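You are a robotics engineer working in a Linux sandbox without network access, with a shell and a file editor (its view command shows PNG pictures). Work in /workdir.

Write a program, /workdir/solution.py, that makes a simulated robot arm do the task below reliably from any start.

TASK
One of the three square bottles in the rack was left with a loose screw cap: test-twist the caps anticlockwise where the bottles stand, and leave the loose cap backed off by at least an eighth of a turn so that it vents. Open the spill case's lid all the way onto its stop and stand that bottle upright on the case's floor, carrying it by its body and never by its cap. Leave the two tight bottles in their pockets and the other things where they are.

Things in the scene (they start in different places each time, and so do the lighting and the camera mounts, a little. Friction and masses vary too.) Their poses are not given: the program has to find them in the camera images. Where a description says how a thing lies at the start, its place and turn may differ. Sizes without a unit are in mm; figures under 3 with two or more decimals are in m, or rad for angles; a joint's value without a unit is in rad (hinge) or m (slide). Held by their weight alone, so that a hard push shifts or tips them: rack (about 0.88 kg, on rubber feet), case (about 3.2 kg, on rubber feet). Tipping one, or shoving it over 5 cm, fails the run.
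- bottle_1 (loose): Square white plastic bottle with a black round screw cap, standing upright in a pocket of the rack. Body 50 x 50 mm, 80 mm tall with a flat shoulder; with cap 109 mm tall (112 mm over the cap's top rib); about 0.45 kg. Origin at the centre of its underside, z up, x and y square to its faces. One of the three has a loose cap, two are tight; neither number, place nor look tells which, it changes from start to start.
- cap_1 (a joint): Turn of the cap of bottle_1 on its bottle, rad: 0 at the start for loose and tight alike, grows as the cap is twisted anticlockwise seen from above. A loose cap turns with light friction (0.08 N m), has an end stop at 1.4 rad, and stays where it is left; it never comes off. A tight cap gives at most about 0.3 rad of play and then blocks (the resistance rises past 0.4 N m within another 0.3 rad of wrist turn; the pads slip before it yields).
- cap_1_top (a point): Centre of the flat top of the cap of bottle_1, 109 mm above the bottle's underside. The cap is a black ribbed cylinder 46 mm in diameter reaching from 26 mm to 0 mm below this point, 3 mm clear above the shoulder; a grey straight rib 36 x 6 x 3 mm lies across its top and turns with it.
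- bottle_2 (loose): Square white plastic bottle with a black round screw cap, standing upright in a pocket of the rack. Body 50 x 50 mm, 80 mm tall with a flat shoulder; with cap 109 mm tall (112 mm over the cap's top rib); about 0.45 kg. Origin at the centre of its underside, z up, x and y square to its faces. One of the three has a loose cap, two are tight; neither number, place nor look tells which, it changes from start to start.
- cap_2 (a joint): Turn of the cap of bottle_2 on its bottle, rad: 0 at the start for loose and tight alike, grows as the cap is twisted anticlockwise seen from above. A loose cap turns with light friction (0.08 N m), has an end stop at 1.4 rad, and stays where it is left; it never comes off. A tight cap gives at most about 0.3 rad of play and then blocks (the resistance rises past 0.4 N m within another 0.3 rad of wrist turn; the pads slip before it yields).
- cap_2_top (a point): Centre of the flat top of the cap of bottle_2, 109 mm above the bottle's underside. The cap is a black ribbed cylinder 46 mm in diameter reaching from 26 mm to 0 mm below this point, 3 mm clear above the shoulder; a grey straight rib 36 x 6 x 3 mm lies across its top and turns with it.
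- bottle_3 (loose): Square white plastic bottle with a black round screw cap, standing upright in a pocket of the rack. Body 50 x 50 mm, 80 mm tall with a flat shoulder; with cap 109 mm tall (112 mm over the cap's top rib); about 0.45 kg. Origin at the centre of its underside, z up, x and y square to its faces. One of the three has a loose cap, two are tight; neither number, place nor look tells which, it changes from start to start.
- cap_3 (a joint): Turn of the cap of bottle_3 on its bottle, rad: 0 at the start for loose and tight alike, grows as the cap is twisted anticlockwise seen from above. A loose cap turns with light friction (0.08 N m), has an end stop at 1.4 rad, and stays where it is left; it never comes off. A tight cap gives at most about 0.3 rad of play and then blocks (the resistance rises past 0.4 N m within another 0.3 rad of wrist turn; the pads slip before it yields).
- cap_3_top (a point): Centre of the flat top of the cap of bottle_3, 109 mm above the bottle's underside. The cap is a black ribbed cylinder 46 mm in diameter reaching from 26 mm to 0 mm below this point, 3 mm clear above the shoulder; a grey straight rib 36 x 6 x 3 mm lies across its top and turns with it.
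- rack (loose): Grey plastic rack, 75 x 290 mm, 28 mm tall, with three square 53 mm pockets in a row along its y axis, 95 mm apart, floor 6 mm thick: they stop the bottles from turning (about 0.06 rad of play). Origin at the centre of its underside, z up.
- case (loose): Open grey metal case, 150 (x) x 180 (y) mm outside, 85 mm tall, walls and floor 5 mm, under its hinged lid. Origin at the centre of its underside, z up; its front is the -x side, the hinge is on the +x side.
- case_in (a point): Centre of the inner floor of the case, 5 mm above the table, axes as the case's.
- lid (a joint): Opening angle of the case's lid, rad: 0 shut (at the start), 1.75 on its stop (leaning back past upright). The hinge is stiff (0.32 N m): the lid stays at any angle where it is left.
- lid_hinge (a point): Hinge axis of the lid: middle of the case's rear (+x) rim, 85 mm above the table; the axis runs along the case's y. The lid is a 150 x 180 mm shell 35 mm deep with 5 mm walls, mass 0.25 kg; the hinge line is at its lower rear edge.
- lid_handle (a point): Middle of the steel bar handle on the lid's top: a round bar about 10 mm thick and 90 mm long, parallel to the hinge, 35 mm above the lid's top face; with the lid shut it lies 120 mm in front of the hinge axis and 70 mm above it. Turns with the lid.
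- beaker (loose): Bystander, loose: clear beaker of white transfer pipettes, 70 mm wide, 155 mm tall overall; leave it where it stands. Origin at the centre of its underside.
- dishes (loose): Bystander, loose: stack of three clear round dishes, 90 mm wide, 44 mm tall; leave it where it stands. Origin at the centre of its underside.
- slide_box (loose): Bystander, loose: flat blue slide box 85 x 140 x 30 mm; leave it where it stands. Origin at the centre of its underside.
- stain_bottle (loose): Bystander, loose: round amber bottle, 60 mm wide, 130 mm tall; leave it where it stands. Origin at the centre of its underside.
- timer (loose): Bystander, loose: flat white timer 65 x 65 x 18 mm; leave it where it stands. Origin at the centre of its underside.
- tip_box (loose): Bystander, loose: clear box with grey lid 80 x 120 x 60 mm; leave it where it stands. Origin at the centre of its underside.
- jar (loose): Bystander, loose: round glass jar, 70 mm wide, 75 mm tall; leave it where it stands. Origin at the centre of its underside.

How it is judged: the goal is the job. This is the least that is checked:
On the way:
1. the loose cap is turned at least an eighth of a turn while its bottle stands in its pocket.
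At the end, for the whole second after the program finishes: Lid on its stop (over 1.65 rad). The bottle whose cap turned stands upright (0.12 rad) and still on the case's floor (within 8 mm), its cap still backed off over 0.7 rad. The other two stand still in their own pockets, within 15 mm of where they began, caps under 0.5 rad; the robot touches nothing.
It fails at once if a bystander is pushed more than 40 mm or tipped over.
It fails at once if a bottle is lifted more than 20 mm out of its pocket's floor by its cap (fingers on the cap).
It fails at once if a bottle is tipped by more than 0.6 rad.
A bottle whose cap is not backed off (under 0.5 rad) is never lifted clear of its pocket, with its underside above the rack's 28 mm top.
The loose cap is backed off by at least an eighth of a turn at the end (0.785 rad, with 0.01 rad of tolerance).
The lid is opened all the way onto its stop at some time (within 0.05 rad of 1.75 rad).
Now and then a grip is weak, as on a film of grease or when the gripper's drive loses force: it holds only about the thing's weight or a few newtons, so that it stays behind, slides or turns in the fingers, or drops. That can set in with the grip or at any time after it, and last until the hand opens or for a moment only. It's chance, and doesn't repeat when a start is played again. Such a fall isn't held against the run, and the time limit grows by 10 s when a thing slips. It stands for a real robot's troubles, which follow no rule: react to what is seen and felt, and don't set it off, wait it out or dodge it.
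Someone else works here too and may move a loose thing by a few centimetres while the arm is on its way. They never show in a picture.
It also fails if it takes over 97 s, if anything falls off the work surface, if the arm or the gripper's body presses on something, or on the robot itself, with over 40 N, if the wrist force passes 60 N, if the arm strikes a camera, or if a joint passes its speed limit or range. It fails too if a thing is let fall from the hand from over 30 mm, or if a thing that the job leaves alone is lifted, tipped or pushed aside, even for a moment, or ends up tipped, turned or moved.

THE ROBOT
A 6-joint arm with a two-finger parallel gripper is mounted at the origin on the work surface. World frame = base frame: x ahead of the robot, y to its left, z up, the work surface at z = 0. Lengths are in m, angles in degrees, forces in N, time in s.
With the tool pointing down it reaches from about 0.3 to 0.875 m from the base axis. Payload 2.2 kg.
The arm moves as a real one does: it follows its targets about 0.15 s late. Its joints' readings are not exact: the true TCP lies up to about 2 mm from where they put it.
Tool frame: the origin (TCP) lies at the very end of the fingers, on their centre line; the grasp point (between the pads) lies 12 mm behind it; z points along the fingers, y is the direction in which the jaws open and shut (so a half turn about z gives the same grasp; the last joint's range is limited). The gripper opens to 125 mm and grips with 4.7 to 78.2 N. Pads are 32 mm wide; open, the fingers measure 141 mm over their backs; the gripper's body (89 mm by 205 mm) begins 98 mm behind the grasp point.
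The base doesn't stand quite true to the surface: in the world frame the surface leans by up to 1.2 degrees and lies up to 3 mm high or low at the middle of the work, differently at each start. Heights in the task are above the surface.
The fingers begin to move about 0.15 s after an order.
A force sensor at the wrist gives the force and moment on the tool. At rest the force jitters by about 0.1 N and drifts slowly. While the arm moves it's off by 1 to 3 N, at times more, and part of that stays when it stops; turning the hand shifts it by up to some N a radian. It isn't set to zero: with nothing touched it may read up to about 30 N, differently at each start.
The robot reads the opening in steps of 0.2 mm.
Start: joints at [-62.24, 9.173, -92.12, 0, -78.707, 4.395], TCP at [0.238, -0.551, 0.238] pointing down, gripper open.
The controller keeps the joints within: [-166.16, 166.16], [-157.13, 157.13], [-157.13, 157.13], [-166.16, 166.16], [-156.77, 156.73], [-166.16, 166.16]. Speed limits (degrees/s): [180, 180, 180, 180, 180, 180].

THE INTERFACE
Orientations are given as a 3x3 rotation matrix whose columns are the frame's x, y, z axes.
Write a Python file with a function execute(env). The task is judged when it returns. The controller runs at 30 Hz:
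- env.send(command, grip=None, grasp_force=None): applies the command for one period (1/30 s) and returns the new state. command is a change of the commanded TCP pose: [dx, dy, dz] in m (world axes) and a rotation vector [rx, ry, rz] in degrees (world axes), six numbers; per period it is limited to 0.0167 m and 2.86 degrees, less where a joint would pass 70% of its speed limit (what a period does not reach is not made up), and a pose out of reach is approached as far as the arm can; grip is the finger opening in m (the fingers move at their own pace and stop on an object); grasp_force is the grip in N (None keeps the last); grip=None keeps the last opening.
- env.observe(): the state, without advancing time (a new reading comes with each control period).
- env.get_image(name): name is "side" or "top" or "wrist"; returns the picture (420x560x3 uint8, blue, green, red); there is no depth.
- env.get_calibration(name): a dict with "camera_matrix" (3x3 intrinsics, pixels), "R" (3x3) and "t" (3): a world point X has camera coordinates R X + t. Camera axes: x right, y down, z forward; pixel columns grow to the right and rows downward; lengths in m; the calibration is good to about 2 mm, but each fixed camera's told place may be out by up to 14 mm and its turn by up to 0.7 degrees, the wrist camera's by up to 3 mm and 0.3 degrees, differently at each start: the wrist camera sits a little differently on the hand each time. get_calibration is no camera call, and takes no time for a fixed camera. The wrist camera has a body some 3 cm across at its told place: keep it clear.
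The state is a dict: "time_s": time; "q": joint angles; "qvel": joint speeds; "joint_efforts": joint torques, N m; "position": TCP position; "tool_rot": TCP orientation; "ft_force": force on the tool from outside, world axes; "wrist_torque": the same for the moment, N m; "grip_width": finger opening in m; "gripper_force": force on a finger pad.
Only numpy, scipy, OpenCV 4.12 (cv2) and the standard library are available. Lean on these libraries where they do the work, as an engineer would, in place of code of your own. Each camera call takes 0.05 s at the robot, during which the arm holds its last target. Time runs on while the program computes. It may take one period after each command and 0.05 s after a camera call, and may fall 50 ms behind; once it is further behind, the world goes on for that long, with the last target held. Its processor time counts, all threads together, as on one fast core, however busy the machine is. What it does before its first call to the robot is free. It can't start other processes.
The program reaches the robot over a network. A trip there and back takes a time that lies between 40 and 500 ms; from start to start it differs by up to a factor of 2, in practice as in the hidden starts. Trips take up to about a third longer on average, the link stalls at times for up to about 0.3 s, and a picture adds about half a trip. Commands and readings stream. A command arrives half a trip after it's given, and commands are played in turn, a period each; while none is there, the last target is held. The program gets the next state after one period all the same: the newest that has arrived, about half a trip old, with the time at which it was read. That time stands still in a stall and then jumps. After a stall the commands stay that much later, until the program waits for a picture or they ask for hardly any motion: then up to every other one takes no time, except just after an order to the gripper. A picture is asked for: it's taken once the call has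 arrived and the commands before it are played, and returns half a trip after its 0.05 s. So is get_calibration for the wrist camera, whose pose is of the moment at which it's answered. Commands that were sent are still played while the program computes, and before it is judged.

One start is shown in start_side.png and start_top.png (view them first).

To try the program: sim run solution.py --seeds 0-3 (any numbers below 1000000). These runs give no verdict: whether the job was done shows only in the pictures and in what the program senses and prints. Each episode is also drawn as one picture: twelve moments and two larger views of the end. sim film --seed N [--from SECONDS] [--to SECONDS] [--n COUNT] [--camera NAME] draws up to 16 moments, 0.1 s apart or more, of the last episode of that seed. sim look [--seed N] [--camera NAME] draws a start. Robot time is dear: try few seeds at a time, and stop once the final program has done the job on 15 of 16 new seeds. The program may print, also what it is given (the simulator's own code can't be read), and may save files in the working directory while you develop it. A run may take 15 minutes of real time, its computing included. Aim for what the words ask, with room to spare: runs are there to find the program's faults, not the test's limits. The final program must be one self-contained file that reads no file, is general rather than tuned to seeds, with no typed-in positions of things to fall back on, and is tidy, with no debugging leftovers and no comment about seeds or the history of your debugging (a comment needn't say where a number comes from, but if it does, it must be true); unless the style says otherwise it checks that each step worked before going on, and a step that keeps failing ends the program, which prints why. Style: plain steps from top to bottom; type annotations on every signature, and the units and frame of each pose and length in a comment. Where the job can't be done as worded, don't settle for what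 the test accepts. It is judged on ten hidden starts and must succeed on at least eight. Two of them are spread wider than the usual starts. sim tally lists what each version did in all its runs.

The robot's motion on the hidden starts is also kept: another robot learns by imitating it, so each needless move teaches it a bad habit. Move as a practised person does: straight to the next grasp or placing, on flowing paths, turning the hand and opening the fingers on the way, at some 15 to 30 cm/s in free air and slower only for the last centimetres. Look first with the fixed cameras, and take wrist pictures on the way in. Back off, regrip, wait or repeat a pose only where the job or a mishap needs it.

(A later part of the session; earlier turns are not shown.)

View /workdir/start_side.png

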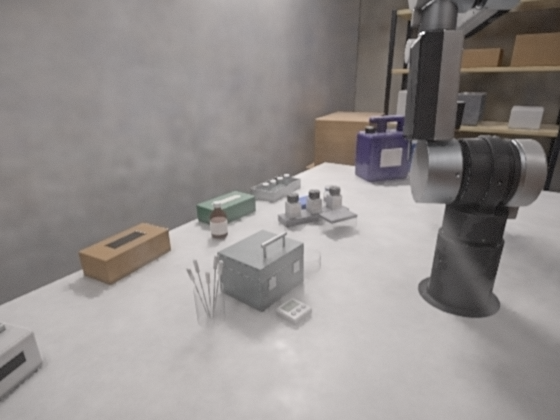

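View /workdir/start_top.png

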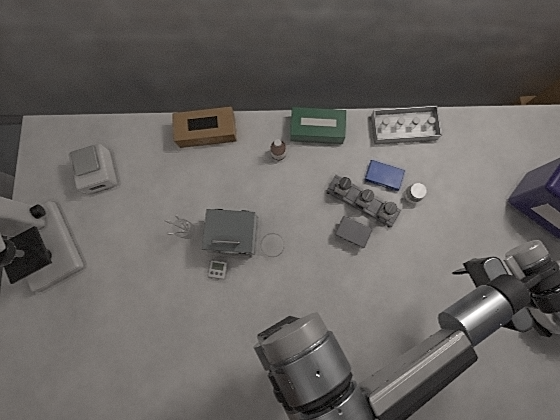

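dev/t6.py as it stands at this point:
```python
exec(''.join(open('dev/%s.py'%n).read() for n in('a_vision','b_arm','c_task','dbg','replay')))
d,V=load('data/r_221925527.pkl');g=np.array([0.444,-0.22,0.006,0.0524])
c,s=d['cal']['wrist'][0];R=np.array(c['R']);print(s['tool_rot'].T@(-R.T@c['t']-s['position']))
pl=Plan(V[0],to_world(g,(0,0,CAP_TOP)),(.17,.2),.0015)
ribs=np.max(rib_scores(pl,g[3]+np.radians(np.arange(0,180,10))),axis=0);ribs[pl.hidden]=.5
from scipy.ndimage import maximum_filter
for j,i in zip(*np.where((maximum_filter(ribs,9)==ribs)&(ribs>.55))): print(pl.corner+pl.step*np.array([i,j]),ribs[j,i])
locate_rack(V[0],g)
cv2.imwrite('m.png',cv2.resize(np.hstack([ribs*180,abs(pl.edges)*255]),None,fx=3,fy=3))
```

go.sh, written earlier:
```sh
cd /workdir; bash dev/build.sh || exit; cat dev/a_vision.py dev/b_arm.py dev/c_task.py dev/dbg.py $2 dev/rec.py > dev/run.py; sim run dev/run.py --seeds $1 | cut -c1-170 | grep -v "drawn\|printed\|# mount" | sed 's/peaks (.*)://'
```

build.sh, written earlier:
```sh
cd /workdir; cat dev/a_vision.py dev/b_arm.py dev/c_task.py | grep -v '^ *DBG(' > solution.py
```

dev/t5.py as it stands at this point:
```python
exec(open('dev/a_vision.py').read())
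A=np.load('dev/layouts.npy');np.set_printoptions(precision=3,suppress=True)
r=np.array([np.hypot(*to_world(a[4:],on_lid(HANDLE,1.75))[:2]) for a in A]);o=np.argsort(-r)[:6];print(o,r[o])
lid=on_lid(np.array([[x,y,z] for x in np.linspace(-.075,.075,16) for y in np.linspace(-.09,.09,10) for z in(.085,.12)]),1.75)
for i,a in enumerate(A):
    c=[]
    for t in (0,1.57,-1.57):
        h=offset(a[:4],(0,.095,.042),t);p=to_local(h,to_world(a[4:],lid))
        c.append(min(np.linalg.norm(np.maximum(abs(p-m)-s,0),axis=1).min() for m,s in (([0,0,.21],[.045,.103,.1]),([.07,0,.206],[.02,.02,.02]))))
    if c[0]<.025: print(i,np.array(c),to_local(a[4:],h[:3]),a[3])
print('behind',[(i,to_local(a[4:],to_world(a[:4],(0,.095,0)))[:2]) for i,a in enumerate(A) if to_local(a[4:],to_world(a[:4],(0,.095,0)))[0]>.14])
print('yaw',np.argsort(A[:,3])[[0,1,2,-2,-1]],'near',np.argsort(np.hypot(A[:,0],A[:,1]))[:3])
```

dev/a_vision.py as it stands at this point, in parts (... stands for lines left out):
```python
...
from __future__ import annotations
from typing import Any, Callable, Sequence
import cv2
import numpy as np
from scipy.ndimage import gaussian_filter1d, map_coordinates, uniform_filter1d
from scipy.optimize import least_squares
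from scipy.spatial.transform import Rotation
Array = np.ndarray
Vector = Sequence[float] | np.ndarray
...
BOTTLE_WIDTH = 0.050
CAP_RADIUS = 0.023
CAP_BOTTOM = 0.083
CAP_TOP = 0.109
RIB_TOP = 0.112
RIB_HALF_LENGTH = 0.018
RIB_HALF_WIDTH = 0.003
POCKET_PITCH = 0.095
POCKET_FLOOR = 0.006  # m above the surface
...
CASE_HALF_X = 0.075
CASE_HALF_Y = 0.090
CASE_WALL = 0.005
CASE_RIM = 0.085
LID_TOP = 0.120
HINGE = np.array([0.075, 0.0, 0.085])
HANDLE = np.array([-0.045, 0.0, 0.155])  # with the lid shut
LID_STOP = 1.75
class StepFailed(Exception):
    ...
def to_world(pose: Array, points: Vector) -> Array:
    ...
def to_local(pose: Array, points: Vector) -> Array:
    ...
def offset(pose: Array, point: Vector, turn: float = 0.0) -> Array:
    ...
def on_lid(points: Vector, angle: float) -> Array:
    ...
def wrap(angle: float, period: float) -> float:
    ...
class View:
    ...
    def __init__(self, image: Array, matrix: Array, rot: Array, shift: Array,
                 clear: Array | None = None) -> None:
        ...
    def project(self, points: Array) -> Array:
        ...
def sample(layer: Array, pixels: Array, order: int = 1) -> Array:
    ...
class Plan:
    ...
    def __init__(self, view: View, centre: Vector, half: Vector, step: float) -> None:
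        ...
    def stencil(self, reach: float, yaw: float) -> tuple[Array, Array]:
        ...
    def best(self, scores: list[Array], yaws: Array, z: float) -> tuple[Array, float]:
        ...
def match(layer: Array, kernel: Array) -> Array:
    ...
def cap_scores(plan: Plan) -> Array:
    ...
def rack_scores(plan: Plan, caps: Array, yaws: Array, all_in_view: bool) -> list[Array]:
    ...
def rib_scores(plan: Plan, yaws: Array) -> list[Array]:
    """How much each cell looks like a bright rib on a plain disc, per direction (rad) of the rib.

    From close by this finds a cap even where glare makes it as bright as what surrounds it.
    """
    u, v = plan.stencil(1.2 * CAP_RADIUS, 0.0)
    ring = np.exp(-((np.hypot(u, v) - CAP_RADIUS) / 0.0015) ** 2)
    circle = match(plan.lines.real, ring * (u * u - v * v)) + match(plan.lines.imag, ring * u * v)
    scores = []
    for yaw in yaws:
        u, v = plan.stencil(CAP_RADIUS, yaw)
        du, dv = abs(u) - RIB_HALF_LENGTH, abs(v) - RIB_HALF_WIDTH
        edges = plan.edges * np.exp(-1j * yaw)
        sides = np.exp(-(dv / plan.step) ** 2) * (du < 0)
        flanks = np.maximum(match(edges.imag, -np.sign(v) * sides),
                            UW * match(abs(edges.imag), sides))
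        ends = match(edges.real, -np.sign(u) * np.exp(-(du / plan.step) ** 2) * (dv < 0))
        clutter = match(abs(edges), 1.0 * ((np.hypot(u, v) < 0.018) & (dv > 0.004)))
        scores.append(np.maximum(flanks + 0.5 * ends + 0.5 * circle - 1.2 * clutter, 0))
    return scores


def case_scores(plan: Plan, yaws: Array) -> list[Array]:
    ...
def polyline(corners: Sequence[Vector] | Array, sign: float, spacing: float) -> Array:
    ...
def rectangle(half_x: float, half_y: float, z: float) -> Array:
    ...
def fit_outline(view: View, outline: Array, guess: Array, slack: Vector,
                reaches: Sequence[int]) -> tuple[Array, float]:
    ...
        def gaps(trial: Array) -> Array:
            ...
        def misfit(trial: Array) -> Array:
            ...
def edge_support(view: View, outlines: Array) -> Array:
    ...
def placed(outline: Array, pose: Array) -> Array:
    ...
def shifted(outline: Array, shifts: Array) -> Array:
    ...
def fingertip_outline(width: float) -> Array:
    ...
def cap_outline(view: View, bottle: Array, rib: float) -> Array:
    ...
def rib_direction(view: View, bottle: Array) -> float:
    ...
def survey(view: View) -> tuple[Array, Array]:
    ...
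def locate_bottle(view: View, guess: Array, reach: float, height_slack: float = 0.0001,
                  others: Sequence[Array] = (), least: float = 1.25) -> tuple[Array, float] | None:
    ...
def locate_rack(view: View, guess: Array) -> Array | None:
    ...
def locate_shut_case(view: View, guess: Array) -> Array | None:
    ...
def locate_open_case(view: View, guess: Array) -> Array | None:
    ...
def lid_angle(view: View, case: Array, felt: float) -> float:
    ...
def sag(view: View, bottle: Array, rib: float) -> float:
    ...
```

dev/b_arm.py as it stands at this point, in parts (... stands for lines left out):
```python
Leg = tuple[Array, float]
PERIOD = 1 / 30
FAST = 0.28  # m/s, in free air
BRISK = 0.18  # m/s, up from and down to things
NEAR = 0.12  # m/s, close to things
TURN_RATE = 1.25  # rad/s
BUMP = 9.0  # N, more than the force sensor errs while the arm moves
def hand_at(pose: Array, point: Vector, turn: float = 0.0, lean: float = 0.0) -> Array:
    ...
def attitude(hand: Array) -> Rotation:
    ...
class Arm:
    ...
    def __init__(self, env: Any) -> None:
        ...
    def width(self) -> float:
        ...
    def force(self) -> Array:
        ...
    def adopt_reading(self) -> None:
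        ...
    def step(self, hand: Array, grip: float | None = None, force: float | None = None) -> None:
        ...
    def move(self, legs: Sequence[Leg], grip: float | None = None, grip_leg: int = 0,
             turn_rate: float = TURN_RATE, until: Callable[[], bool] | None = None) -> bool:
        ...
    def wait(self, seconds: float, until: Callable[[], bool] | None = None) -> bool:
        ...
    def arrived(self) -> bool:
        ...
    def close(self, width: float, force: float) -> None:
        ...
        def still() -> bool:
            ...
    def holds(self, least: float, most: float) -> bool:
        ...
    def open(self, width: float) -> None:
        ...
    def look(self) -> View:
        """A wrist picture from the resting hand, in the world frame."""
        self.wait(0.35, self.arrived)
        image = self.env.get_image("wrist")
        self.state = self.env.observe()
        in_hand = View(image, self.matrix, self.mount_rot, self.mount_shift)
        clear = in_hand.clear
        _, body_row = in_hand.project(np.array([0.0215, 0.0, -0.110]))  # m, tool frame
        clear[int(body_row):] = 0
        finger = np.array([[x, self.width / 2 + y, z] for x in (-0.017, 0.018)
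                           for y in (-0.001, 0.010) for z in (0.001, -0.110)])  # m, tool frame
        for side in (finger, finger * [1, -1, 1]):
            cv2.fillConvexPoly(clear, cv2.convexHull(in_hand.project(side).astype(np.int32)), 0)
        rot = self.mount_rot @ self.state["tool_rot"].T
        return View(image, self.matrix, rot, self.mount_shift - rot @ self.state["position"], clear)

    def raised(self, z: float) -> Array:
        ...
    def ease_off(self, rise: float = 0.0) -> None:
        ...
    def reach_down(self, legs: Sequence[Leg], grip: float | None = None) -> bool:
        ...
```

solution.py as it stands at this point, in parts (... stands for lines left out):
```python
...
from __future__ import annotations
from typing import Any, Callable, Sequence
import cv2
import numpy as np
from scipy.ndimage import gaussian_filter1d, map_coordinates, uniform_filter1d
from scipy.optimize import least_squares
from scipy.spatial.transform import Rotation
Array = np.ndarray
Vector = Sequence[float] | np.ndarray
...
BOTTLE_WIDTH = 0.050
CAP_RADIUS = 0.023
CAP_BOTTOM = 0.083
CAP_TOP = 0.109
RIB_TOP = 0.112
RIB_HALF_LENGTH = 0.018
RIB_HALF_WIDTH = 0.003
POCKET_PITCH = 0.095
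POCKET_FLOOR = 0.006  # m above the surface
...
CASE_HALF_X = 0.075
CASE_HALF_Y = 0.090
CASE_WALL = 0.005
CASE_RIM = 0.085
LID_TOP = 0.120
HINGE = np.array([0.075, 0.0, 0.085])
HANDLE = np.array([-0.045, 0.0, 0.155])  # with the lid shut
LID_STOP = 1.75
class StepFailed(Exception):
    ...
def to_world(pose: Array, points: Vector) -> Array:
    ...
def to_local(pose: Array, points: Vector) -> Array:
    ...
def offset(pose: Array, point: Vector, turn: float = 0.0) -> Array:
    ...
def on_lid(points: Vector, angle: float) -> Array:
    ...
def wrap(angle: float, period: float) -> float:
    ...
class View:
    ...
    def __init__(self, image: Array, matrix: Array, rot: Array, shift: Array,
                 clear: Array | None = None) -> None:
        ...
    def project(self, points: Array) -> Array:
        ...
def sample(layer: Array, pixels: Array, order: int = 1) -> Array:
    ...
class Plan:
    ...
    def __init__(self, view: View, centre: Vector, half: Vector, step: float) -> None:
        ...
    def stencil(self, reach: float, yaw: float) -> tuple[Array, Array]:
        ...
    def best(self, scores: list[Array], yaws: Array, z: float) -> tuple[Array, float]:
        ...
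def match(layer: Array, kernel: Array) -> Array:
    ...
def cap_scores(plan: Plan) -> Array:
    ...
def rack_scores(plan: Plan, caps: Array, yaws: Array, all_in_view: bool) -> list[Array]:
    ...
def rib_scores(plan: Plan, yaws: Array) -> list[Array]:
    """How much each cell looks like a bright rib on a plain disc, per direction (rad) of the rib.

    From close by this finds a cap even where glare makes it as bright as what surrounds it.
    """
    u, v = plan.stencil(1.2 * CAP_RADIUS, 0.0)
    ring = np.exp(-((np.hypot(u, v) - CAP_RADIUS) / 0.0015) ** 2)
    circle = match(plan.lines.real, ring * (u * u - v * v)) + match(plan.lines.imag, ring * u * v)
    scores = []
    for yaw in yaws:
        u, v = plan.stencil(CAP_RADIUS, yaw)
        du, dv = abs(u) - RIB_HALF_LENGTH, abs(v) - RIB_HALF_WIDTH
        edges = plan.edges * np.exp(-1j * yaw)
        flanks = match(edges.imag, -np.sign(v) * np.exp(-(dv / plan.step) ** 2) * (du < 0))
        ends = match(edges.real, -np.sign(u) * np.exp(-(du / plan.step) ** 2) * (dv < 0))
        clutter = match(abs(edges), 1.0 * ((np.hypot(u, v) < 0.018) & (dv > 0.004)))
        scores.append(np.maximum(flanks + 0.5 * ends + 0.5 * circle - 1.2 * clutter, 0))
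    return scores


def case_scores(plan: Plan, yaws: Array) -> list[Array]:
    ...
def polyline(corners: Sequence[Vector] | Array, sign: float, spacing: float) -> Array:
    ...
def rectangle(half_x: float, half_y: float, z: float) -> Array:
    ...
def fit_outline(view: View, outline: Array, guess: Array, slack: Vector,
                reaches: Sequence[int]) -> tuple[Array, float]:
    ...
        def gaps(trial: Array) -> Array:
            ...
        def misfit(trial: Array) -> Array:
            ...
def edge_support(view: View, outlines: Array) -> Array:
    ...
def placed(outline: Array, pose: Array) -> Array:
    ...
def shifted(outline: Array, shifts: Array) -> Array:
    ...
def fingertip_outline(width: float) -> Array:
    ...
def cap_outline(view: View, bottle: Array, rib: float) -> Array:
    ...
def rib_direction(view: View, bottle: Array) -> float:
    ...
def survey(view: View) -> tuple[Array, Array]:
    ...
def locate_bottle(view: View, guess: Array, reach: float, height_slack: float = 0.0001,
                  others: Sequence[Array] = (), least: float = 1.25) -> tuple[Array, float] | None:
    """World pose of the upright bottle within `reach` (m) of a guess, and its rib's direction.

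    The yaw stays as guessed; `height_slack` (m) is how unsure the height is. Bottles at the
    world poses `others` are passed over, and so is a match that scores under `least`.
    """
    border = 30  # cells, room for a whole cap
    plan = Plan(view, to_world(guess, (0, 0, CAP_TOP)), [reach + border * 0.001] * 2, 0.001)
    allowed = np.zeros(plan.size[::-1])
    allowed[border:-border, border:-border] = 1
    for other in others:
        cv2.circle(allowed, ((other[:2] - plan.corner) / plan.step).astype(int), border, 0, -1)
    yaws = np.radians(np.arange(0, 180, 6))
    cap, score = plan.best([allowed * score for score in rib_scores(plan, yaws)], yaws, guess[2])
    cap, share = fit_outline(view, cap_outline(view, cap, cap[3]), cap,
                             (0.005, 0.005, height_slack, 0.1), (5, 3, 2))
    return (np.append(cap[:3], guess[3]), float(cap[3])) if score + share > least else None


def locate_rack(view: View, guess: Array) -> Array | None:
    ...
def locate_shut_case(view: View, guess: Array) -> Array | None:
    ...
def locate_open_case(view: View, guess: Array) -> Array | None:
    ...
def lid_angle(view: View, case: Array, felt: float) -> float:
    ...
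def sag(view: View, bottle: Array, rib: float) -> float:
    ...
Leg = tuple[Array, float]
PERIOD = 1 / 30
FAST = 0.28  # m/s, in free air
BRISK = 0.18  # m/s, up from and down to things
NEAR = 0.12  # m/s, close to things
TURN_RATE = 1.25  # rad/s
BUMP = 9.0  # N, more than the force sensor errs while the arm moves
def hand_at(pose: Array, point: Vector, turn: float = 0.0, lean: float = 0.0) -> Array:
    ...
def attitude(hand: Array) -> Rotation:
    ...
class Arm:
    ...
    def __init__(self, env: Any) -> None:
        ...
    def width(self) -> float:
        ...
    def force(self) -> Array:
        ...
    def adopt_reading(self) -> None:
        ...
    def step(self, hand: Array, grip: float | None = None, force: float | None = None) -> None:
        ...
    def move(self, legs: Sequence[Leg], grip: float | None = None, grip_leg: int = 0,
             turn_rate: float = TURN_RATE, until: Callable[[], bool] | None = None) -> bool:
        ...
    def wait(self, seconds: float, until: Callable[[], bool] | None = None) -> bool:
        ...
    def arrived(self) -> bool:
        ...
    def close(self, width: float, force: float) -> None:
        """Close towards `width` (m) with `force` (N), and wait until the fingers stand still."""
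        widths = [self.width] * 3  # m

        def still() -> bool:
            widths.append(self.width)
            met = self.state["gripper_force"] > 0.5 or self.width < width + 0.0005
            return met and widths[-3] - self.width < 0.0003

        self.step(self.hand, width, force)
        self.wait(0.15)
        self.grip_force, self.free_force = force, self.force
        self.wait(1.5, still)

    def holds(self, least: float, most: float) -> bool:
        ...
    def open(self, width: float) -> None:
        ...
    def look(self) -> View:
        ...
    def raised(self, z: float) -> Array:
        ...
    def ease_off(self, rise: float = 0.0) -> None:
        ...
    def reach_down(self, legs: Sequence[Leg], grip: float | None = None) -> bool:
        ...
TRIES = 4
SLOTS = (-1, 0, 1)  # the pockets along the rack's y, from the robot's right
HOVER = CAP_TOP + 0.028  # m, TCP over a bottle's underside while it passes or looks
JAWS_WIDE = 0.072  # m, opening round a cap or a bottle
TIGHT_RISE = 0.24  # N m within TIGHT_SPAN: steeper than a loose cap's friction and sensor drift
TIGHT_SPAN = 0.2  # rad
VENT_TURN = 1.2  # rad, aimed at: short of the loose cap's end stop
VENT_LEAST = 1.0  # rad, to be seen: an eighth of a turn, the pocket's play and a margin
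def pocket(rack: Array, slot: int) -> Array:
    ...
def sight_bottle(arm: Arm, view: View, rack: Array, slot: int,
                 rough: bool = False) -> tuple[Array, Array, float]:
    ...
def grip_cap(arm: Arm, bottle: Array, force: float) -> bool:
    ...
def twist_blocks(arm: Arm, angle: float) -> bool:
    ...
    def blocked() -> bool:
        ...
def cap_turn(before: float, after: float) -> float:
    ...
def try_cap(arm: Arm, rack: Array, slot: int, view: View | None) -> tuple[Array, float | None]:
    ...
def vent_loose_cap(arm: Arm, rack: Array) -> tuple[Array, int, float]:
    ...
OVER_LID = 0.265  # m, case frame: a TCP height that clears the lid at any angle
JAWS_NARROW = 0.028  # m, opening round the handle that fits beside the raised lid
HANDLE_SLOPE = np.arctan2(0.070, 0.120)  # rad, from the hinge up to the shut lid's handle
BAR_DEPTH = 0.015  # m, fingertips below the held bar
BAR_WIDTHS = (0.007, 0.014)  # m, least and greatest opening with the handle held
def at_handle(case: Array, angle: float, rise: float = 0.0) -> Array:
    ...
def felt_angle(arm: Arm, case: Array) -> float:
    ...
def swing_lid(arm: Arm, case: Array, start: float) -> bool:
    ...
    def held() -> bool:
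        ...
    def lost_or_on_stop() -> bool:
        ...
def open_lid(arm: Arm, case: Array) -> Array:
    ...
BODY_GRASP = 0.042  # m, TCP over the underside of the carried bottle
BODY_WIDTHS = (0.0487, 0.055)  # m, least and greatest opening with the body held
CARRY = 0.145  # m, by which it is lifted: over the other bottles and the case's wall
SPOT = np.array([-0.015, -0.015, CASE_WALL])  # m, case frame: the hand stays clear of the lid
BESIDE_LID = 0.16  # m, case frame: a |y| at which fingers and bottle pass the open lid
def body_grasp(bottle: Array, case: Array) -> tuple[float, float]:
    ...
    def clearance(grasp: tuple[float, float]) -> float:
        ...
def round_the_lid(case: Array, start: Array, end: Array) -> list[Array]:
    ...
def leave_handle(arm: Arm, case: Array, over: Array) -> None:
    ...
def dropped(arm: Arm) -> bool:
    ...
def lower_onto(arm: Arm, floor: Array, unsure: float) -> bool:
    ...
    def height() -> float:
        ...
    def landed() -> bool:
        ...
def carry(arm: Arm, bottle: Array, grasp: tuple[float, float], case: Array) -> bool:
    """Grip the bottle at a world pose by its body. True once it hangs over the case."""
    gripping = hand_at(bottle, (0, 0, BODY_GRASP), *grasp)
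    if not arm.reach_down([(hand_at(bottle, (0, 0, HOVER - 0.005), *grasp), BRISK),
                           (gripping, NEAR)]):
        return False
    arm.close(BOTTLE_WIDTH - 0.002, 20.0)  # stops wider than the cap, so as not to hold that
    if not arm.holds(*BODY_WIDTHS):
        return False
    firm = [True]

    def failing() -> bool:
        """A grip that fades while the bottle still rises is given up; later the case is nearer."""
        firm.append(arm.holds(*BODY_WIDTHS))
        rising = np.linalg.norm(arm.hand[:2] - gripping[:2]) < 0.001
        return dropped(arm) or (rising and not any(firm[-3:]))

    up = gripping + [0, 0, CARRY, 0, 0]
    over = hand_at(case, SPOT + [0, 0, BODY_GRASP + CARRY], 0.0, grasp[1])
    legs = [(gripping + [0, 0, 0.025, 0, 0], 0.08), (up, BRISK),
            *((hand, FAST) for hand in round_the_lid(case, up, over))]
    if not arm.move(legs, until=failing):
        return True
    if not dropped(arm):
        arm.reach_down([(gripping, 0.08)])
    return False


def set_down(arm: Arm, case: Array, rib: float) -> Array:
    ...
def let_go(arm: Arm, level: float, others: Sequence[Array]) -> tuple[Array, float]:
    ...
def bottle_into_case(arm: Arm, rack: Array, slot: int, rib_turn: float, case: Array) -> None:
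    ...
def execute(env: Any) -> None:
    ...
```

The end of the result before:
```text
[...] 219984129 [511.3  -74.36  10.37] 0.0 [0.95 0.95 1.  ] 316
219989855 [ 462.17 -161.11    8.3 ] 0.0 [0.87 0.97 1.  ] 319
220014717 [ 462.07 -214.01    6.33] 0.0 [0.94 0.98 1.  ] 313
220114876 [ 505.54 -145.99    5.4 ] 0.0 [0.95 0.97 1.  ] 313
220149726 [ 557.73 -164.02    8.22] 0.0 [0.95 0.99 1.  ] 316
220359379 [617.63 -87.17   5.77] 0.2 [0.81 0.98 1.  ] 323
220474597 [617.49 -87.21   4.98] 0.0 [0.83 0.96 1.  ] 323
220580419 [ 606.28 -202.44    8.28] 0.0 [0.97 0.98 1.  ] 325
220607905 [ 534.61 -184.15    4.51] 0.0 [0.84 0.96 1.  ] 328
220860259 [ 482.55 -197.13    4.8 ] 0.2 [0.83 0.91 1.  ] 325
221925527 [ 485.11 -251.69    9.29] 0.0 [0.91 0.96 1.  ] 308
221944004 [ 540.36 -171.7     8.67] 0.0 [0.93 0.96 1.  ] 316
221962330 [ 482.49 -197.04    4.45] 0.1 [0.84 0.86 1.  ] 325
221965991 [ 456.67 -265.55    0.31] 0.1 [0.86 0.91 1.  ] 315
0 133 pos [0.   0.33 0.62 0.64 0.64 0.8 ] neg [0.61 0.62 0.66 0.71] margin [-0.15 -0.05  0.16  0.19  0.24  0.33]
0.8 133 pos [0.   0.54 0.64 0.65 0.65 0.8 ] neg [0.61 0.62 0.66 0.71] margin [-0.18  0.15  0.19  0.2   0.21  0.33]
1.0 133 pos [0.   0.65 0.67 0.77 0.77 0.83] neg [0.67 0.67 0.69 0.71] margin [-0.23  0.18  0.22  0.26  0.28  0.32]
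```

```bash
cd /workdir; python3 - <<'E'
s=open('dev/a_vision.py').read()
a=s.index("        sides = np.exp(-(dv");b=s.index("        ends = match")
s=s[:a]+"        flanks = match(abs(edges.imag), np.exp(-(dv / plan.step) ** 2) * (du < 0))\n"+s[b:]
s=s.replace("least: float = 1.25","least: float = 1.15").replace("like a bright rib on a plain disc","like a rib on a plain disc")
open('dev/a_vision.py','w').write(s)
E
sed -i 's/\[0.0215, 0.0, -0.110\]))  # m, tool frame/[0.0195, 0.0, -0.110]))  # m, tool frame/; s/clear\[int(body_row):\] = 0/clear[int(body_row):] = 0  # the gripper fills the foot of the picture/' dev/b_arm.py
cat > dev/t6.py <<'E'
exec(''.join(open('dev/%s.py'%n).read() for n in('a_vision','b_arm','c_task','dbg','replay')))
L=[]
def DBG(*a): L.append(a)
np.set_printoptions(precision=2,suppress=True,linewidth=200)
for f in sorted(glob.glob('data/r_*'))[3:]:
    d,V=load(f);v=V[-1];p=v.state['position']
    if not any(.048<x.state['grip_width']<.053 for x in V) and f[7:16] not in('220607905','220580419'): continue
    c=d['cal']['top'][0][0];r,k=survey(View(d['pics'][0][1],c['camera_matrix'],c['R'],c['t']))
    k=locate_shut_case([v for v in V if v.state['position'][2]>.202][0],k);sh=L[-1][3]
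    g=np.r_[p[:2],k[2]+.005,0];a=locate_bottle(v,g,.06 if p[2]<.2 else .13,.01,(),1.6);x=L[-1][2:];b=locate_bottle(v,g,.005)
    o=locate_open_case(V[-2],k)
    print(f[7:16],round(sh,2),np.array(x),a is not None,b is not None,'open',round(L[-1][2],2),(L[-1][1]-k)*1e3)
E
python3 dev/t6.py; bash dev/build.sh && awk 'length>100{print FNR}' solution.py && sim run solution.py --seeds 178,1001 | sed 's/peaks (.*)://'
```

```text
218498183 0.92 [1.1  0.98] True True open 0.88 [-1.69  0.46 -0.02 -6.91]
219352134 0.97 [1.12 0.97] True True open 0.75 [-2.13  1.83 -0.01 -8.17]
219362547 1.0 [1.04 0.96] True True open 0.85 [-0.71  1.46 -0.03 -6.39]
219364499 0.96 [0.95 0.94] True True open 0.88 [ 0.33  0.33 -0.02 -0.69]
219672077 0.85 [1.19 0.99] True True open 0.75 [ 0.32  0.52 -0.01 15.9 ]
219673738 1.0 [0.88 0.93] True True open 0.75 [-0.36 -1.59 -0.01 10.75]
219680855 0.99 [1.   0.92] True True open 0.81 [ 1.29  0.49 -0.03 12.06]
219684194 0.99 [0.88 0.96] True True open 0.84 [ 0.02  1.   -0.02 -2.6 ]
219699600 0.99 [0.92 0.97] True True open 0.76 [ 2.22  0.69 -0.01 14.31]
219706872 0.98 [1.19 0.97] True True open 0.87 [0.17 1.55 0.01 0.7 ]
220114876 0.98 [1.05 0.95] True True open 0.82 [ 0.43  0.15 -0.02 -6.27]
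220149726 0.97 [1.07 0.95] True True open 0.75 [-1.42  0.5  -0.04 -0.36]
220474597 1.0 [1.08 0.93] True True open 0.9 [-0.91  0.82 -0.02  2.98]
220580419 0.99 [0.64 0.42] False False open 0.78 [  1.33   4.66   0.   -33.99]
220607905 0.99 [0.69 0.67] False False open 0.95 [-2.34  0.5  -0.04 -3.57]
221944004 0.81 [1.29 1.  ] True True open 0.8 [-1.25  1.14  0.02 -2.21]
221962330 0.95 [0.92 0.91] True True open 0.88 [ 0.31  0.78  0.01 -2.38]
221965991 1.0 [0.94 0.94] True True open 0.8 [-0.58  1.06 -0.05 -2.92]
seed 178: ran (33.35 s, 1.28 s of it while the program computed)
   {'wrist_N': 18.74, 'joint_speed': 0.27}
  printed:
    Cap 1 from the right is loose: backed off by 1.20 rad.
    The lid is on its stop.
    The bottle did not come along: taking it again.
    The bottle stands in the case.
seed 1001: ran (35.05 s, 1.21 s of it while the program computed)
   {'wrist_N': 19.49, 'joint_speed': 0.49}
  printed:
    Cap 1 from the right is tight.
    Cap 2 from the right is loose: backed off by 1.17 rad.
    The lid is on its stop.
    The bottle stands in the case.
seed 178 drawn, picture: /workdir/pics/film_44_178.png
seed 1001 drawn, picture: /workdir/pics/film_44_1001.png
2 run
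```

```bash
cd /workdir; sim film --seed 178 --from 19.5 --to 26 --n 12 --camera wrist; md5sum solution.py; sim run solution.py --seeds 2000-2007 | sed 's/peaks (.*)://' | grep -v printed
```

```text
picture: /workdir/pics/part_1_178.png
a58cdb7b4fd98cfae8f3fc0cd7ad7209  solution.py
seed 2000: ran (30.67 s, 1.17 s of it while the program computed)
   {'wrist_N': 15.18, 'joint_speed': 0.27}
    Cap 1 from the right is loose: backed off by 1.19 rad.
    The lid is on its stop.
    The bottle stands in the case.
seed 2001: ran (30.04 s, 1.18 s of it while the program computed)
   {'wrist_N': 11.47, 'joint_speed': 0.3}
    Cap 1 from the right is loose: backed off by 1.19 rad.
    The lid is on its stop.
    The bottle stands in the case.
seed 2002: ran (37.32 s, 1.4 s of it while the program computed)
   {'wrist_N': 11.84, 'joint_speed': 0.47}
    Cap 1 from the right is tight.
    Cap 2 from the right is tight.
    Cap 3 from the right is loose: backed off by 1.19 rad.
    The lid is on its stop.
    The bottle stands in the case.
seed 2003: ran (39.86 s, 1.6 s of it while the program computed)
   {'wrist_N': 18.96, 'joint_speed': 0.47}
    Cap 1 from the right is tight.
    Cap 2 from the right is loose: backed off by 1.18 rad.
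    The lid is on its stop.
    The bottle did not come along: taking it again.
    The bottle did not come along: taking it again.
    The bottle stands in the case.
seed 2004: ran (38.03 s, 1.38 s of it while the program computed)
   {'wrist_N': 19.41, 'joint_speed': 0.47}
    Cap 1 from the right is tight.
    Cap 2 from the right is tight.
    Cap 3 from the right is loose: backed off by 1.18 rad.
    The lid is on its stop.
    The bottle stands in the case.
seed 2005: ran (37.15 s, 1.45 s of it while the program computed)
   {'wrist_N': 17.48, 'joint_speed': 0.47}
    Cap 1 from the right is tight.
    Cap 2 from the right is tight.
    Cap 3 from the right is loose: backed off by 1.23 rad.
    The lid is on its stop.
    The bottle stands in the case.
seed 2006: ran (31.34 s, 1.16 s of it while the program computed)
   {'wrist_N': 15.89, 'joint_speed': 0.27}
    Cap 1 from the right is loose: backed off by 1.19 rad.
    The lid is on its stop.
    The bottle stands in the case.
seed 2007: ran (41.41 s, 1.46 s of it while the program computed)
   {'wrist_N': 14.15, 'joint_speed': 0.49}
    Cap 1 from the right is tight.
    Cap 2 from the right is tight.
    Cap 3 from the right is loose: backed off by 1.22 rad.
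    The lid is on its stop.
    The bottle did not come along: taking it again.
    The bottle stands in the case.
seed 2000 drawn, picture: /workdir/pics/film_52_2000.png
seed 2001 drawn, picture: /workdir/pics/film_52_2001.png
seed 2002 drawn, picture: /workdir/pics/film_52_2002.png
seed 2003 drawn, picture: /workdir/pics/film_52_2003.png
seed 2004 drawn, picture: /workdir/pics/film_52_2004.png
seed 2005 drawn, picture: /workdir/pics/film_52_2005.png
seed 2006 drawn, picture: /workdir/pics/film_52_2006.png
seed 2007 drawn, picture: /workdir/pics/film_52_2007.png
8 run
```

```bash
cd /workdir; bash dev/go.sh 2003,2007 | grep -v "twist\|Cap \|# bottle"
```

View /workdir/pics/part_1_178.png

```text
seed 2003: ran (32.76 s, 1.35 s of it while the program computed)
   {'wrist_N': 19.0, 'joint_speed': 0.47}
     # survey [ 0.496  -0.144   0.006   0.2094] 1.0162 [0.46   0.3    0.     0.0698] 0.5046
     # rack [ 0.5037 -0.1507  0.0064  0.1783] 0.9708 0.9725
     # case [ 0.4698  0.2909 -0.0052  0.0924] 0.5133 0.9919
     # swing 19.0833 True 0.01 1.7606 2.387 7.1861
    The lid is on its stop.
     # body 24.4083 0.0502 19.7496 (0.0, 0.0)
     # open case [ 0.4679  0.2915 -0.0052  0.0896] 0.8496
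     # sag [-0.001  -0.0001 -0.002 ] [-0.0011 -0.0003 -0.0016 -0.0207] 0.9714
     # down 29.5333 True 0.0008
    The bottle stands in the case.
    LOG /workdir/data/r_222750901.pkl
seed 2007: ran (37.21 s, 1.4 s of it while the program computed)
   {'wrist_N': 14.1, 'joint_speed': 0.49}
     # survey [ 0.472  -0.24    0.006  -0.2094] 0.8265 [ 0.612   0.224   0.     -0.1396] 0.5883
     # rack [ 0.4695 -0.2512  0.0045 -0.2391] 0.9296 0.961
     # case [ 0.6118  0.217   0.0055 -0.1362] 0.5116 1.0
     # swing 23.15 True 0.0108 1.7479 2.6762 7.0567
    The lid is on its stop.
     # body 28.525 0.0508 19.527 (0.0, 0.0)
     # open case [ 0.6107  0.2177  0.0054 -0.137 ] 0.8168
     # sag [-0.003   0.0002 -0.002 ] [-0.0022  0.0004  0.0013 -0.0293] 0.9286
     # down 33.725 True -0.0002
    The bottle stands in the case.
    LOG /workdir/data/r_222762795.pkl
2 run
```

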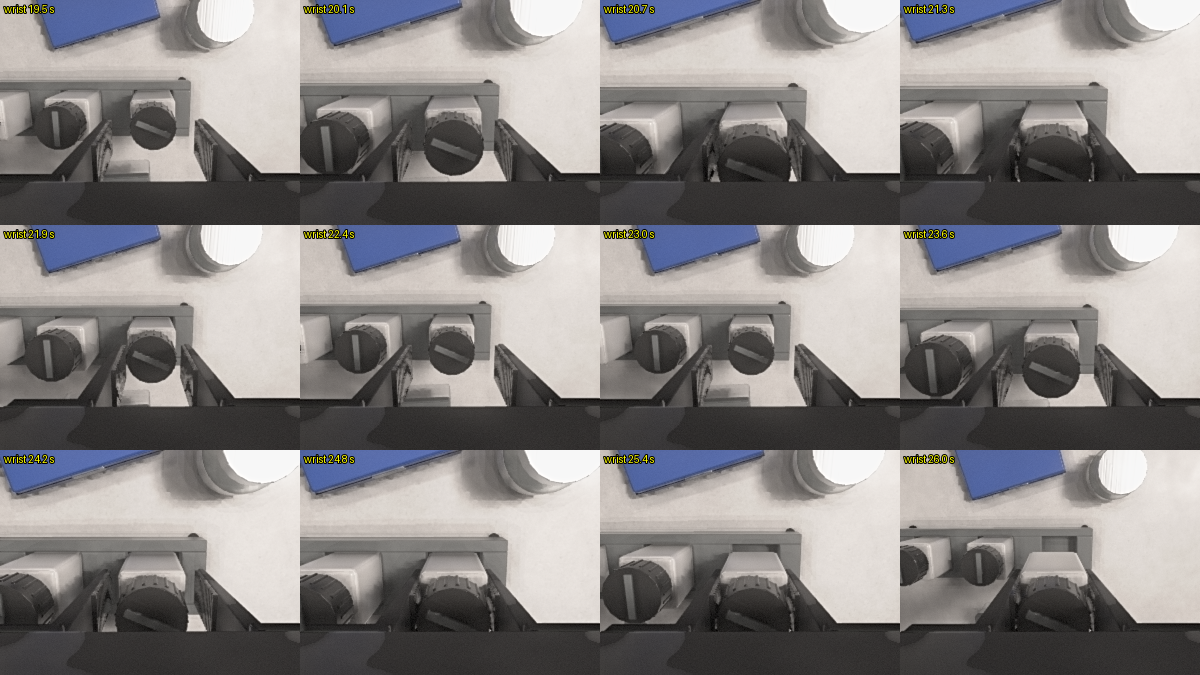

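```bash
cd /workdir; python3 - <<'E'
import pickle,glob,numpy as np
for tgt in (.048,.036,0.):
  print(tgt)
  for f in sorted(glob.glob('data/r_*'))[(3 if tgt>.04 else -6):]:
    L=pickle.load(open(f,'rb'))['log']
    for i,l in enumerate(L):
        if l[1] is not None and l[2] and abs(l[1]-tgt)<.0005:
            S=[x[3] for x in L[i:i+40]];k=[j for j,s in enumerate(S) if s['gripper_force']>.3]
            if k: print(f[7:16],' '.join('%.1f/%.1f'%(s['grip_width']*1e3,s['gripper_force']) for s in S[k[0]-2:k[0]+11]))
E
```

```text
0.048
218498183 69.0/0.0 62.6/0.0 55.6/1.0 51.6/0.6 49.8/31.7 49.8/39.9 49.8/39.9 49.8/39.9 49.8/39.9 49.8/39.9 49.8/39.9 49.8/39.9 49.8/39.9
219352134 62.6/0.0 55.8/0.0 51.8/1.9 51.4/19.3 51.4/19.3 51.4/19.3 51.4/19.3 51.4/19.3 51.4/19.3 51.4/19.3 51.4/19.3 51.4/19.3 50.0/20.0
219362547 58.9/0.0 53.4/0.0 51.0/19.6 51.0/19.4 51.0/19.4 51.0/19.4 51.0/19.4 51.0/19.4 51.0/19.4 51.0/19.4 51.0/19.4 51.0/19.4 51.0/19.4
219364499 64.4/0.0 57.1/0.0 52.6/0.5 50.6/19.7 50.6/19.6 50.6/19.6 50.6/19.6 50.6/19.6 50.6/19.6 50.6/19.6 50.6/19.6 50.6/19.6 50.6/19.6
219672077 69.9/0.0 69.9/0.0 50.8/19.5 50.8/19.5 50.8/19.5 50.8/19.5 50.8/19.5 50.8/19.5 50.8/19.5 50.8/19.5 50.8/19.5 50.8/19.5 50.8/19.5
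219673738 55.8/0.0 52.6/0.0 50.6/5.1 50.4/19.7 50.4/19.7 50.4/19.7 50.4/19.7 50.4/19.7 50.4/19.7 50.4/19.7 50.4/19.7 50.4/19.7 50.4/19.7
219680855 55.8/0.0 51.8/0.0 50.6/19.6 50.6/19.6 50.6/19.6 50.6/19.6 50.6/19.6 50.6/19.6 50.6/19.6 50.6/19.6 50.6/19.6 50.6/19.6 50.6/19.6
219684194 62.6/0.0 54.4/0.0 51.2/0.8 50.2/9.6 50.2/19.8 50.2/19.8 50.2/19.8 50.2/19.8 50.2/19.8 50.2/19.8 50.2/19.8 50.2/19.8 50.2/19.8
219699600 55.8/0.0 53.4/0.0 50.0/18.2 50.0/19.9 50.0/19.9 50.0/19.9 50.0/19.9 50.0/19.9 50.0/19.9 50.0/19.9 50.0/19.9 50.0/19.9 50.0/19.9
219706872 60.9/0.0 53.4/0.0 51.2/19.4 51.2/19.4 51.2/19.3 51.2/19.3 51.2/19.3 51.2/19.3 51.2/19.3 51.2/19.3 51.2/19.3 51.2/19.3 51.2/19.3
219945434 60.9/0.0 53.4/0.0 50.6/19.7 50.6/19.6 50.6/19.6
219945691 64.4/0.0 58.9/0.0 51.8/5.4 51.6/19.2 51.6/19.2
219953437 60.9/0.0 54.4/0.0 51.2/0.8 50.4/19.7 50.4/19.7 50.4/19.7
219964039 58.9/0.0 54.4/0.0 51.0/19.8 51.0/19.5 51.0/19.5
219972782 62.6/0.0 55.8/0.0 51.8/0.7 51.2/19.4 51.2/19.4 51.2/19.3
219984129 64.4/0.0 55.8/0.0 51.8/0.7 50.8/19.5 50.8/19.5 50.8/19.5
219989855 58.9/0.0 55.8/0.0 50.6/0.9 50.0/19.9 50.0/19.9 50.0/19.9
220014717 58.9/0.0 52.6/0.0 50.2/19.9 50.2/19.8 50.2/19.8
220114876 62.6/0.0 54.4/0.0 51.8/3.3 51.4/19.3 51.4/19.3 51.4/19.3 51.4/19.3 51.4/19.3 51.4/19.3 51.4/19.3 51.4/19.3 51.4/19.3 51.4/19.3
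220149726 58.9/0.0 54.4/0.0 51.2/1.7 50.8/19.5 50.8/19.6 50.8/19.6 50.8/19.6 50.8/19.6 50.2/0.1 50.0/11.7 50.0/8.6 50.0/8.2 50.0/8.1
220149726 58.9/0.0 54.4/0.0 51.2/0.9 50.8/19.6 50.8/19.6 50.8/19.6 50.8/19.6 50.8/19.6 50.8/19.6 50.8/19.6 50.8/19.6 50.8/19.6 50.8/19.6
220474597 62.6/0.0 55.8/0.0 51.2/3.4 50.8/19.5 50.8/19.5 50.8/19.5 50.8/19.5 50.8/19.5 50.8/19.5 50.8/19.5 50.8/19.5 50.8/19.5 50.8/19.5
220580419 62.6/0.0 57.1/0.0 51.2/1.2 50.6/19.6 50.6/19.6 50.6/19.6 50.6/19.6 50.6/19.6 50.6/19.6 50.6/19.6 50.6/19.6 50.6/19.6 50.6/19.6
220607905 60.9/0.0 54.4/0.0 51.2/6.1 51.0/19.5 51.0/19.5 51.0/19.5 51.0/19.5 51.0/19.5 51.0/19.5 51.0/19.5 51.0/19.5 51.0/19.5 51.0/19.5
221944004 62.6/0.0 57.1/0.0 51.8/0.6 51.0/19.4 51.0/19.4 51.0/19.4 51.0/19.4 51.0/19.4 51.0/19.4 51.0/19.4 51.0/19.4 51.0/19.4 51.0/19.4
221962330 58.9/0.0 52.6/0.0 50.6/19.6 50.6/19.6 50.6/19.6 50.6/19.6 50.6/19.6 50.6/19.6 50.6/19.6 50.6/19.6 50.6/19.6 50.6/19.6 50.6/19.6
221965991 64.4/0.0 57.1/0.0 53.4/1.7 50.2/7.5 50.2/19.8 50.2/19.9 50.2/19.8 50.2/19.8 50.2/19.8 50.2/19.8 50.2/19.8 50.2/19.8 50.2/19.8
222750901 58.9/0.0 53.4/0.0 51.2/0.8 50.2/19.8 50.2/19.7 50.2/19.7 50.2/19.8 50.2/19.7 50.2/19.8 50.2/19.8 50.2/19.7 50.2/19.8 50.2/19.8
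222762795 64.4/0.0 55.8/0.0 51.8/0.8 50.8/19.5 50.8/19.5 50.8/19.5 50.8/19.5 50.8/19.5 50.8/19.5 50.8/19.5 50.8/19.5 50.8/19.5 50.8/19.5
0.036
221925527 58.9/0.0 52.8/0.0 46.3/12.0 46.3/12.0 46.3/12.0 46.3/12.0 46.3/12.0 46.3/12.0 46.3/12.0 46.3/12.0 46.3/12.0 46.3/12.0 46.3/12.0
221925527 60.9/0.0 52.8/0.0 46.3/12.0 46.3/12.0 46.3/12.0 46.3/12.0 46.3/12.0 46.3/12.0 46.3/12.0 46.3/12.0 46.3/12.0 46.3/12.0 46.3/12.0
221925527 60.9/0.0 50.8/0.0 45.5/14.7 45.3/12.0 45.3/12.0 45.3/12.0 45.3/12.0 45.3/12.0 45.3/12.0 45.3/12.0 45.3/12.0 45.3/12.0 45.3/12.0
221944004 55.0/0.0 48.7/0.0 46.3/12.0 46.3/12.0 46.3/12.0 46.3/12.0 46.3/12.0 46.3/12.0 46.3/12.0 46.3/12.0 46.3/12.0 46.3/12.0 46.3/12.0
221962330 62.6/0.0 55.0/0.0 46.7/3.6 46.1/12.0 46.1/12.0 46.1/12.0 46.1/12.0 46.1/12.0 46.1/12.0 46.1/12.0 46.1/12.0 46.1/12.0 46.1/12.0
221962330 56.9/0.0 48.7/0.0 46.3/12.0 46.3/12.0 46.3/12.0 46.3/12.0 46.3/12.0 46.3/12.0 46.3/12.0 46.3/12.0 46.3/12.0 46.3/12.0 46.3/12.0
221965991 60.9/0.0 55.0/0.0 46.1/12.2 46.1/12.0 46.1/12.0 46.1/12.0 46.1/12.0 46.1/12.0 46.1/12.0 46.1/12.0 46.1/12.0 46.1/12.0 46.1/12.0
221965991 58.9/0.0 48.7/0.0 46.1/12.0 46.1/12.0 46.1/12.0 46.1/12.0 46.1/12.0 46.1/12.0 46.1/12.0 46.1/12.0 46.1/12.0 46.1/12.0 46.1/12.0
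221965991 56.9/0.0 50.8/0.0 46.3/12.0 46.1/12.0 46.1/12.0 46.1/12.0 46.1/12.0 46.1/12.0 46.1/12.0 46.1/12.0 46.1/12.0 46.1/12.0 46.1/12.0
222750901 58.9/0.0 48.7/0.0 46.3/12.0 46.3/12.0 46.3/12.0 46.3/12.0 46.3/12.0 46.3/12.0 46.3/12.0 46.3/12.0 46.3/12.0 46.3/12.0 46.3/12.0
222750901 60.9/0.0 50.8/0.0 46.3/12.2 46.3/12.0 46.3/12.0 46.3/12.0 46.3/12.0 46.3/12.0 46.3/12.0 46.3/12.0 46.3/12.0 46.3/12.0 46.3/12.0
222762795 62.6/0.0 48.7/0.0 46.1/12.0 46.1/12.0 46.1/12.0 46.1/12.0 46.1/12.0 46.1/12.0 46.1/12.0 46.1/12.0 46.1/12.0 46.1/12.0 46.1/12.0
222762795 62.6/0.0 55.0/0.0 46.7/3.7 46.1/12.0 46.1/12.0 46.1/12.0 46.1/12.0 46.1/12.0 46.1/12.0 46.1/12.0 46.1/12.0 46.1/12.0 46.1/12.0
222762795 58.9/0.0 50.8/0.0 46.3/12.2 46.3/12.0 46.3/12.0 46.3/12.0 46.3/12.0 46.3/12.0 46.3/12.0 46.3/12.0 46.3/12.0 46.3/12.0 46.3/12.0
0.0
221944004 40.0/0.0 40.0/0.0 10.6/8.9 10.8/9.0 10.8/9.0 10.8/9.0 10.8/9.0 10.8/9.0 10.8/9.0 10.8/9.0 10.8/9.0 10.8/9.0 10.8/9.0
221962330 27.0/0.0 14.4/0.0 10.6/9.0 10.6/9.0 10.6/9.0 10.6/9.0 10.6/9.0 10.6/9.0 10.6/9.0 10.6/9.0 10.6/9.0 10.6/9.0 10.6/9.0
221965991 22.9/0.0 16.5/0.0 10.6/9.0 10.6/9.0 10.6/9.0 10.6/9.0 10.6/9.0 10.6/9.0 10.6/9.0 10.6/9.0 10.6/9.0 10.6/9.0 10.6/9.0
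222750901 28.8/0.0 18.7/0.0 12.4/3.1 10.6/9.0 10.6/9.0 10.6/9.0 10.6/9.0 10.6/9.0 10.6/9.0 10.6/9.0 10.6/9.0 10.6/9.0 10.6/9.0
222762795 27.0/0.0 20.9/0.0 12.4/2.8 10.6/9.0 10.6/9.0 10.6/9.0 10.6/9.0 10.6/9.0 10.6/9.0 10.6/9.0 10.6/9.0 10.6/9.0 10.6/9.0
```

```bash
cd /workdir; cat > dev/faults3.py <<'E'

def try_cap(arm,rack,slot,view):
    rack,b,rib=sight_bottle(arm,view,rack,slot,True)
    arm.reach_down([(hand_at(b,(0,0,HOVER)),BRISK),(hand_at(b,(0,0,BODY_GRASP)),NEAR)])
    for w in (.048,.048,.0484,.0476,.047,.047,.047,.0468):
        arm.step(arm.hand,w,20.);arm.wait(.7);print(w,arm.width,arm.state['gripper_force']);arm.step(arm.hand,.066);arm.wait(.4)
    raise StepFailed('probe')
E
bash dev/go.sh 2003 dev/faults3.py
```

```text
seed 2003: ran (15.5 s, 0.54 s of it while the program computed)
   {'wrist_N': 5.36, 'joint_speed': 0.17}
     # survey [ 0.496  -0.144   0.006   0.2094] 1.0162 [0.46   0.3    0.     0.0698] 0.5046
     # rack [ 0.5037 -0.1507  0.0064  0.1783] 0.9708 0.9725
     # bottle [ 0.5206 -0.2443  0.0064  0.1779] 1.3055 0.9697
    0.048 0.050038 19.95803989470005
    0.048 0.050038 19.95152972638607
    0.0484 0.050038 19.947369396686554
    0.0476 0.050038 19.94187891483307
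    0.047 0.050038 19.941320344805717
    0.047 0.050038 19.94157336652279
    0.047 0.050038 19.942382723093033
    0.0468 0.050038 19.942938834428787
    Stopped: probe.
    LOG /workdir/data/r_222815660.pkl
1 run
```

```bash
cd /workdir; python3 - <<'E'
s=open('dev/b_arm.py').read()
a=s.index("        widths = [self.width] * 3");b=s.index("        self.step(self.hand, width, force)")
s=s[:a]+'''        widths: dict[float, float] = {}  # m, by the time of reading, which stands still in a stall

        def still() -> bool:
            widths[self.state["time_s"]] = self.width
            met = self.state["gripper_force"] > 0.5 or self.width < width + 0.0005
            return met and len(widths) > 2 and np.ptp(list(widths.values())[-3:]) < 0.0003

'''+s[b:]
open('dev/b_arm.py','w').write(s)
s=open('dev/c_task.py').read()
s=s.replace('''                           (gripping, NEAR)]):
        return False''','''                           (gripping, NEAR)]):
        print("The fingers bumped on their way down to the bottle.")
        return False''')
s=s.replace('''    if not arm.holds(*BODY_WIDTHS):
        return False''','''    if not arm.holds(*BODY_WIDTHS):
        print("The fingers have no firm hold of the bottle.")
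        return False''')
s=s.replace('''    if not dropped(arm):
        arm.reach_down([(gripping, 0.08)])
''','''    if dropped(arm):
        print("The bottle slipped out of the fingers.")
    else:
        print("The grip on the bottle fades: putting it back.")
        arm.reach_down([(gripping, 0.08)])
''')
s=s.replace("The bottle did not come along: taking it again.","The bottle stands outside the case: taking it again.")
open('dev/c_task.py','w').write(s)
E
bash dev/build.sh && awk 'length>100{print FNR}' solution.py; md5sum solution.py; sim run solution.py --seeds 3000-3003 | sed 's/peaks (.*)://' | grep -v printed
```

```text
2f5242e193a719fc6049282bb39c0c93  solution.py
seed 3000: ran (32.72 s, 1.35 s of it while the program computed)
   {'wrist_N': 20.94, 'joint_speed': 0.27}
    Cap 1 from the right is loose: backed off by 1.19 rad.
    The lid is on its stop.
    The bottle slipped out of the fingers.
    The bottle stands outside the case: taking it again.
    The bottle stands in the case.
seed 3001: ran (35.76 s, 1.33 s of it while the program computed)
   {'wrist_N': 11.13, 'joint_speed': 0.48}
    Cap 1 from the right is tight.
    Cap 2 from the right is tight.
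    Cap 3 from the right is loose: backed off by 1.18 rad.
    The lid is on its stop.
    The bottle stands in the case.
seed 3002: ran (32.79 s, 1.44 s of it while the program computed)
   {'wrist_N': 18.25, 'joint_speed': 0.5}
    Cap 1 from the right is tight.
    Cap 2 from the right is loose: backed off by 1.21 rad.
    The lid is on its stop.
    The bottle stands in the case.
seed 3003: ran (35.01 s, 1.37 s of it while the program computed)
   {'wrist_N': 13.01, 'joint_speed': 0.48}
    Cap 1 from the right is tight.
    Cap 2 from the right is tight.
    Cap 3 from the right is loose: backed off by 1.19 rad.
    The lid is on its stop.
    The bottle stands in the case.
seed 3000 drawn, picture: /workdir/pics/film_59_3000.png
seed 3001 drawn, picture: /workdir/pics/film_59_3001.png
seed 3002 drawn, picture: /workdir/pics/film_59_3002.png
seed 3003 drawn, picture: /workdir/pics/film_59_3003.png
4 run
```

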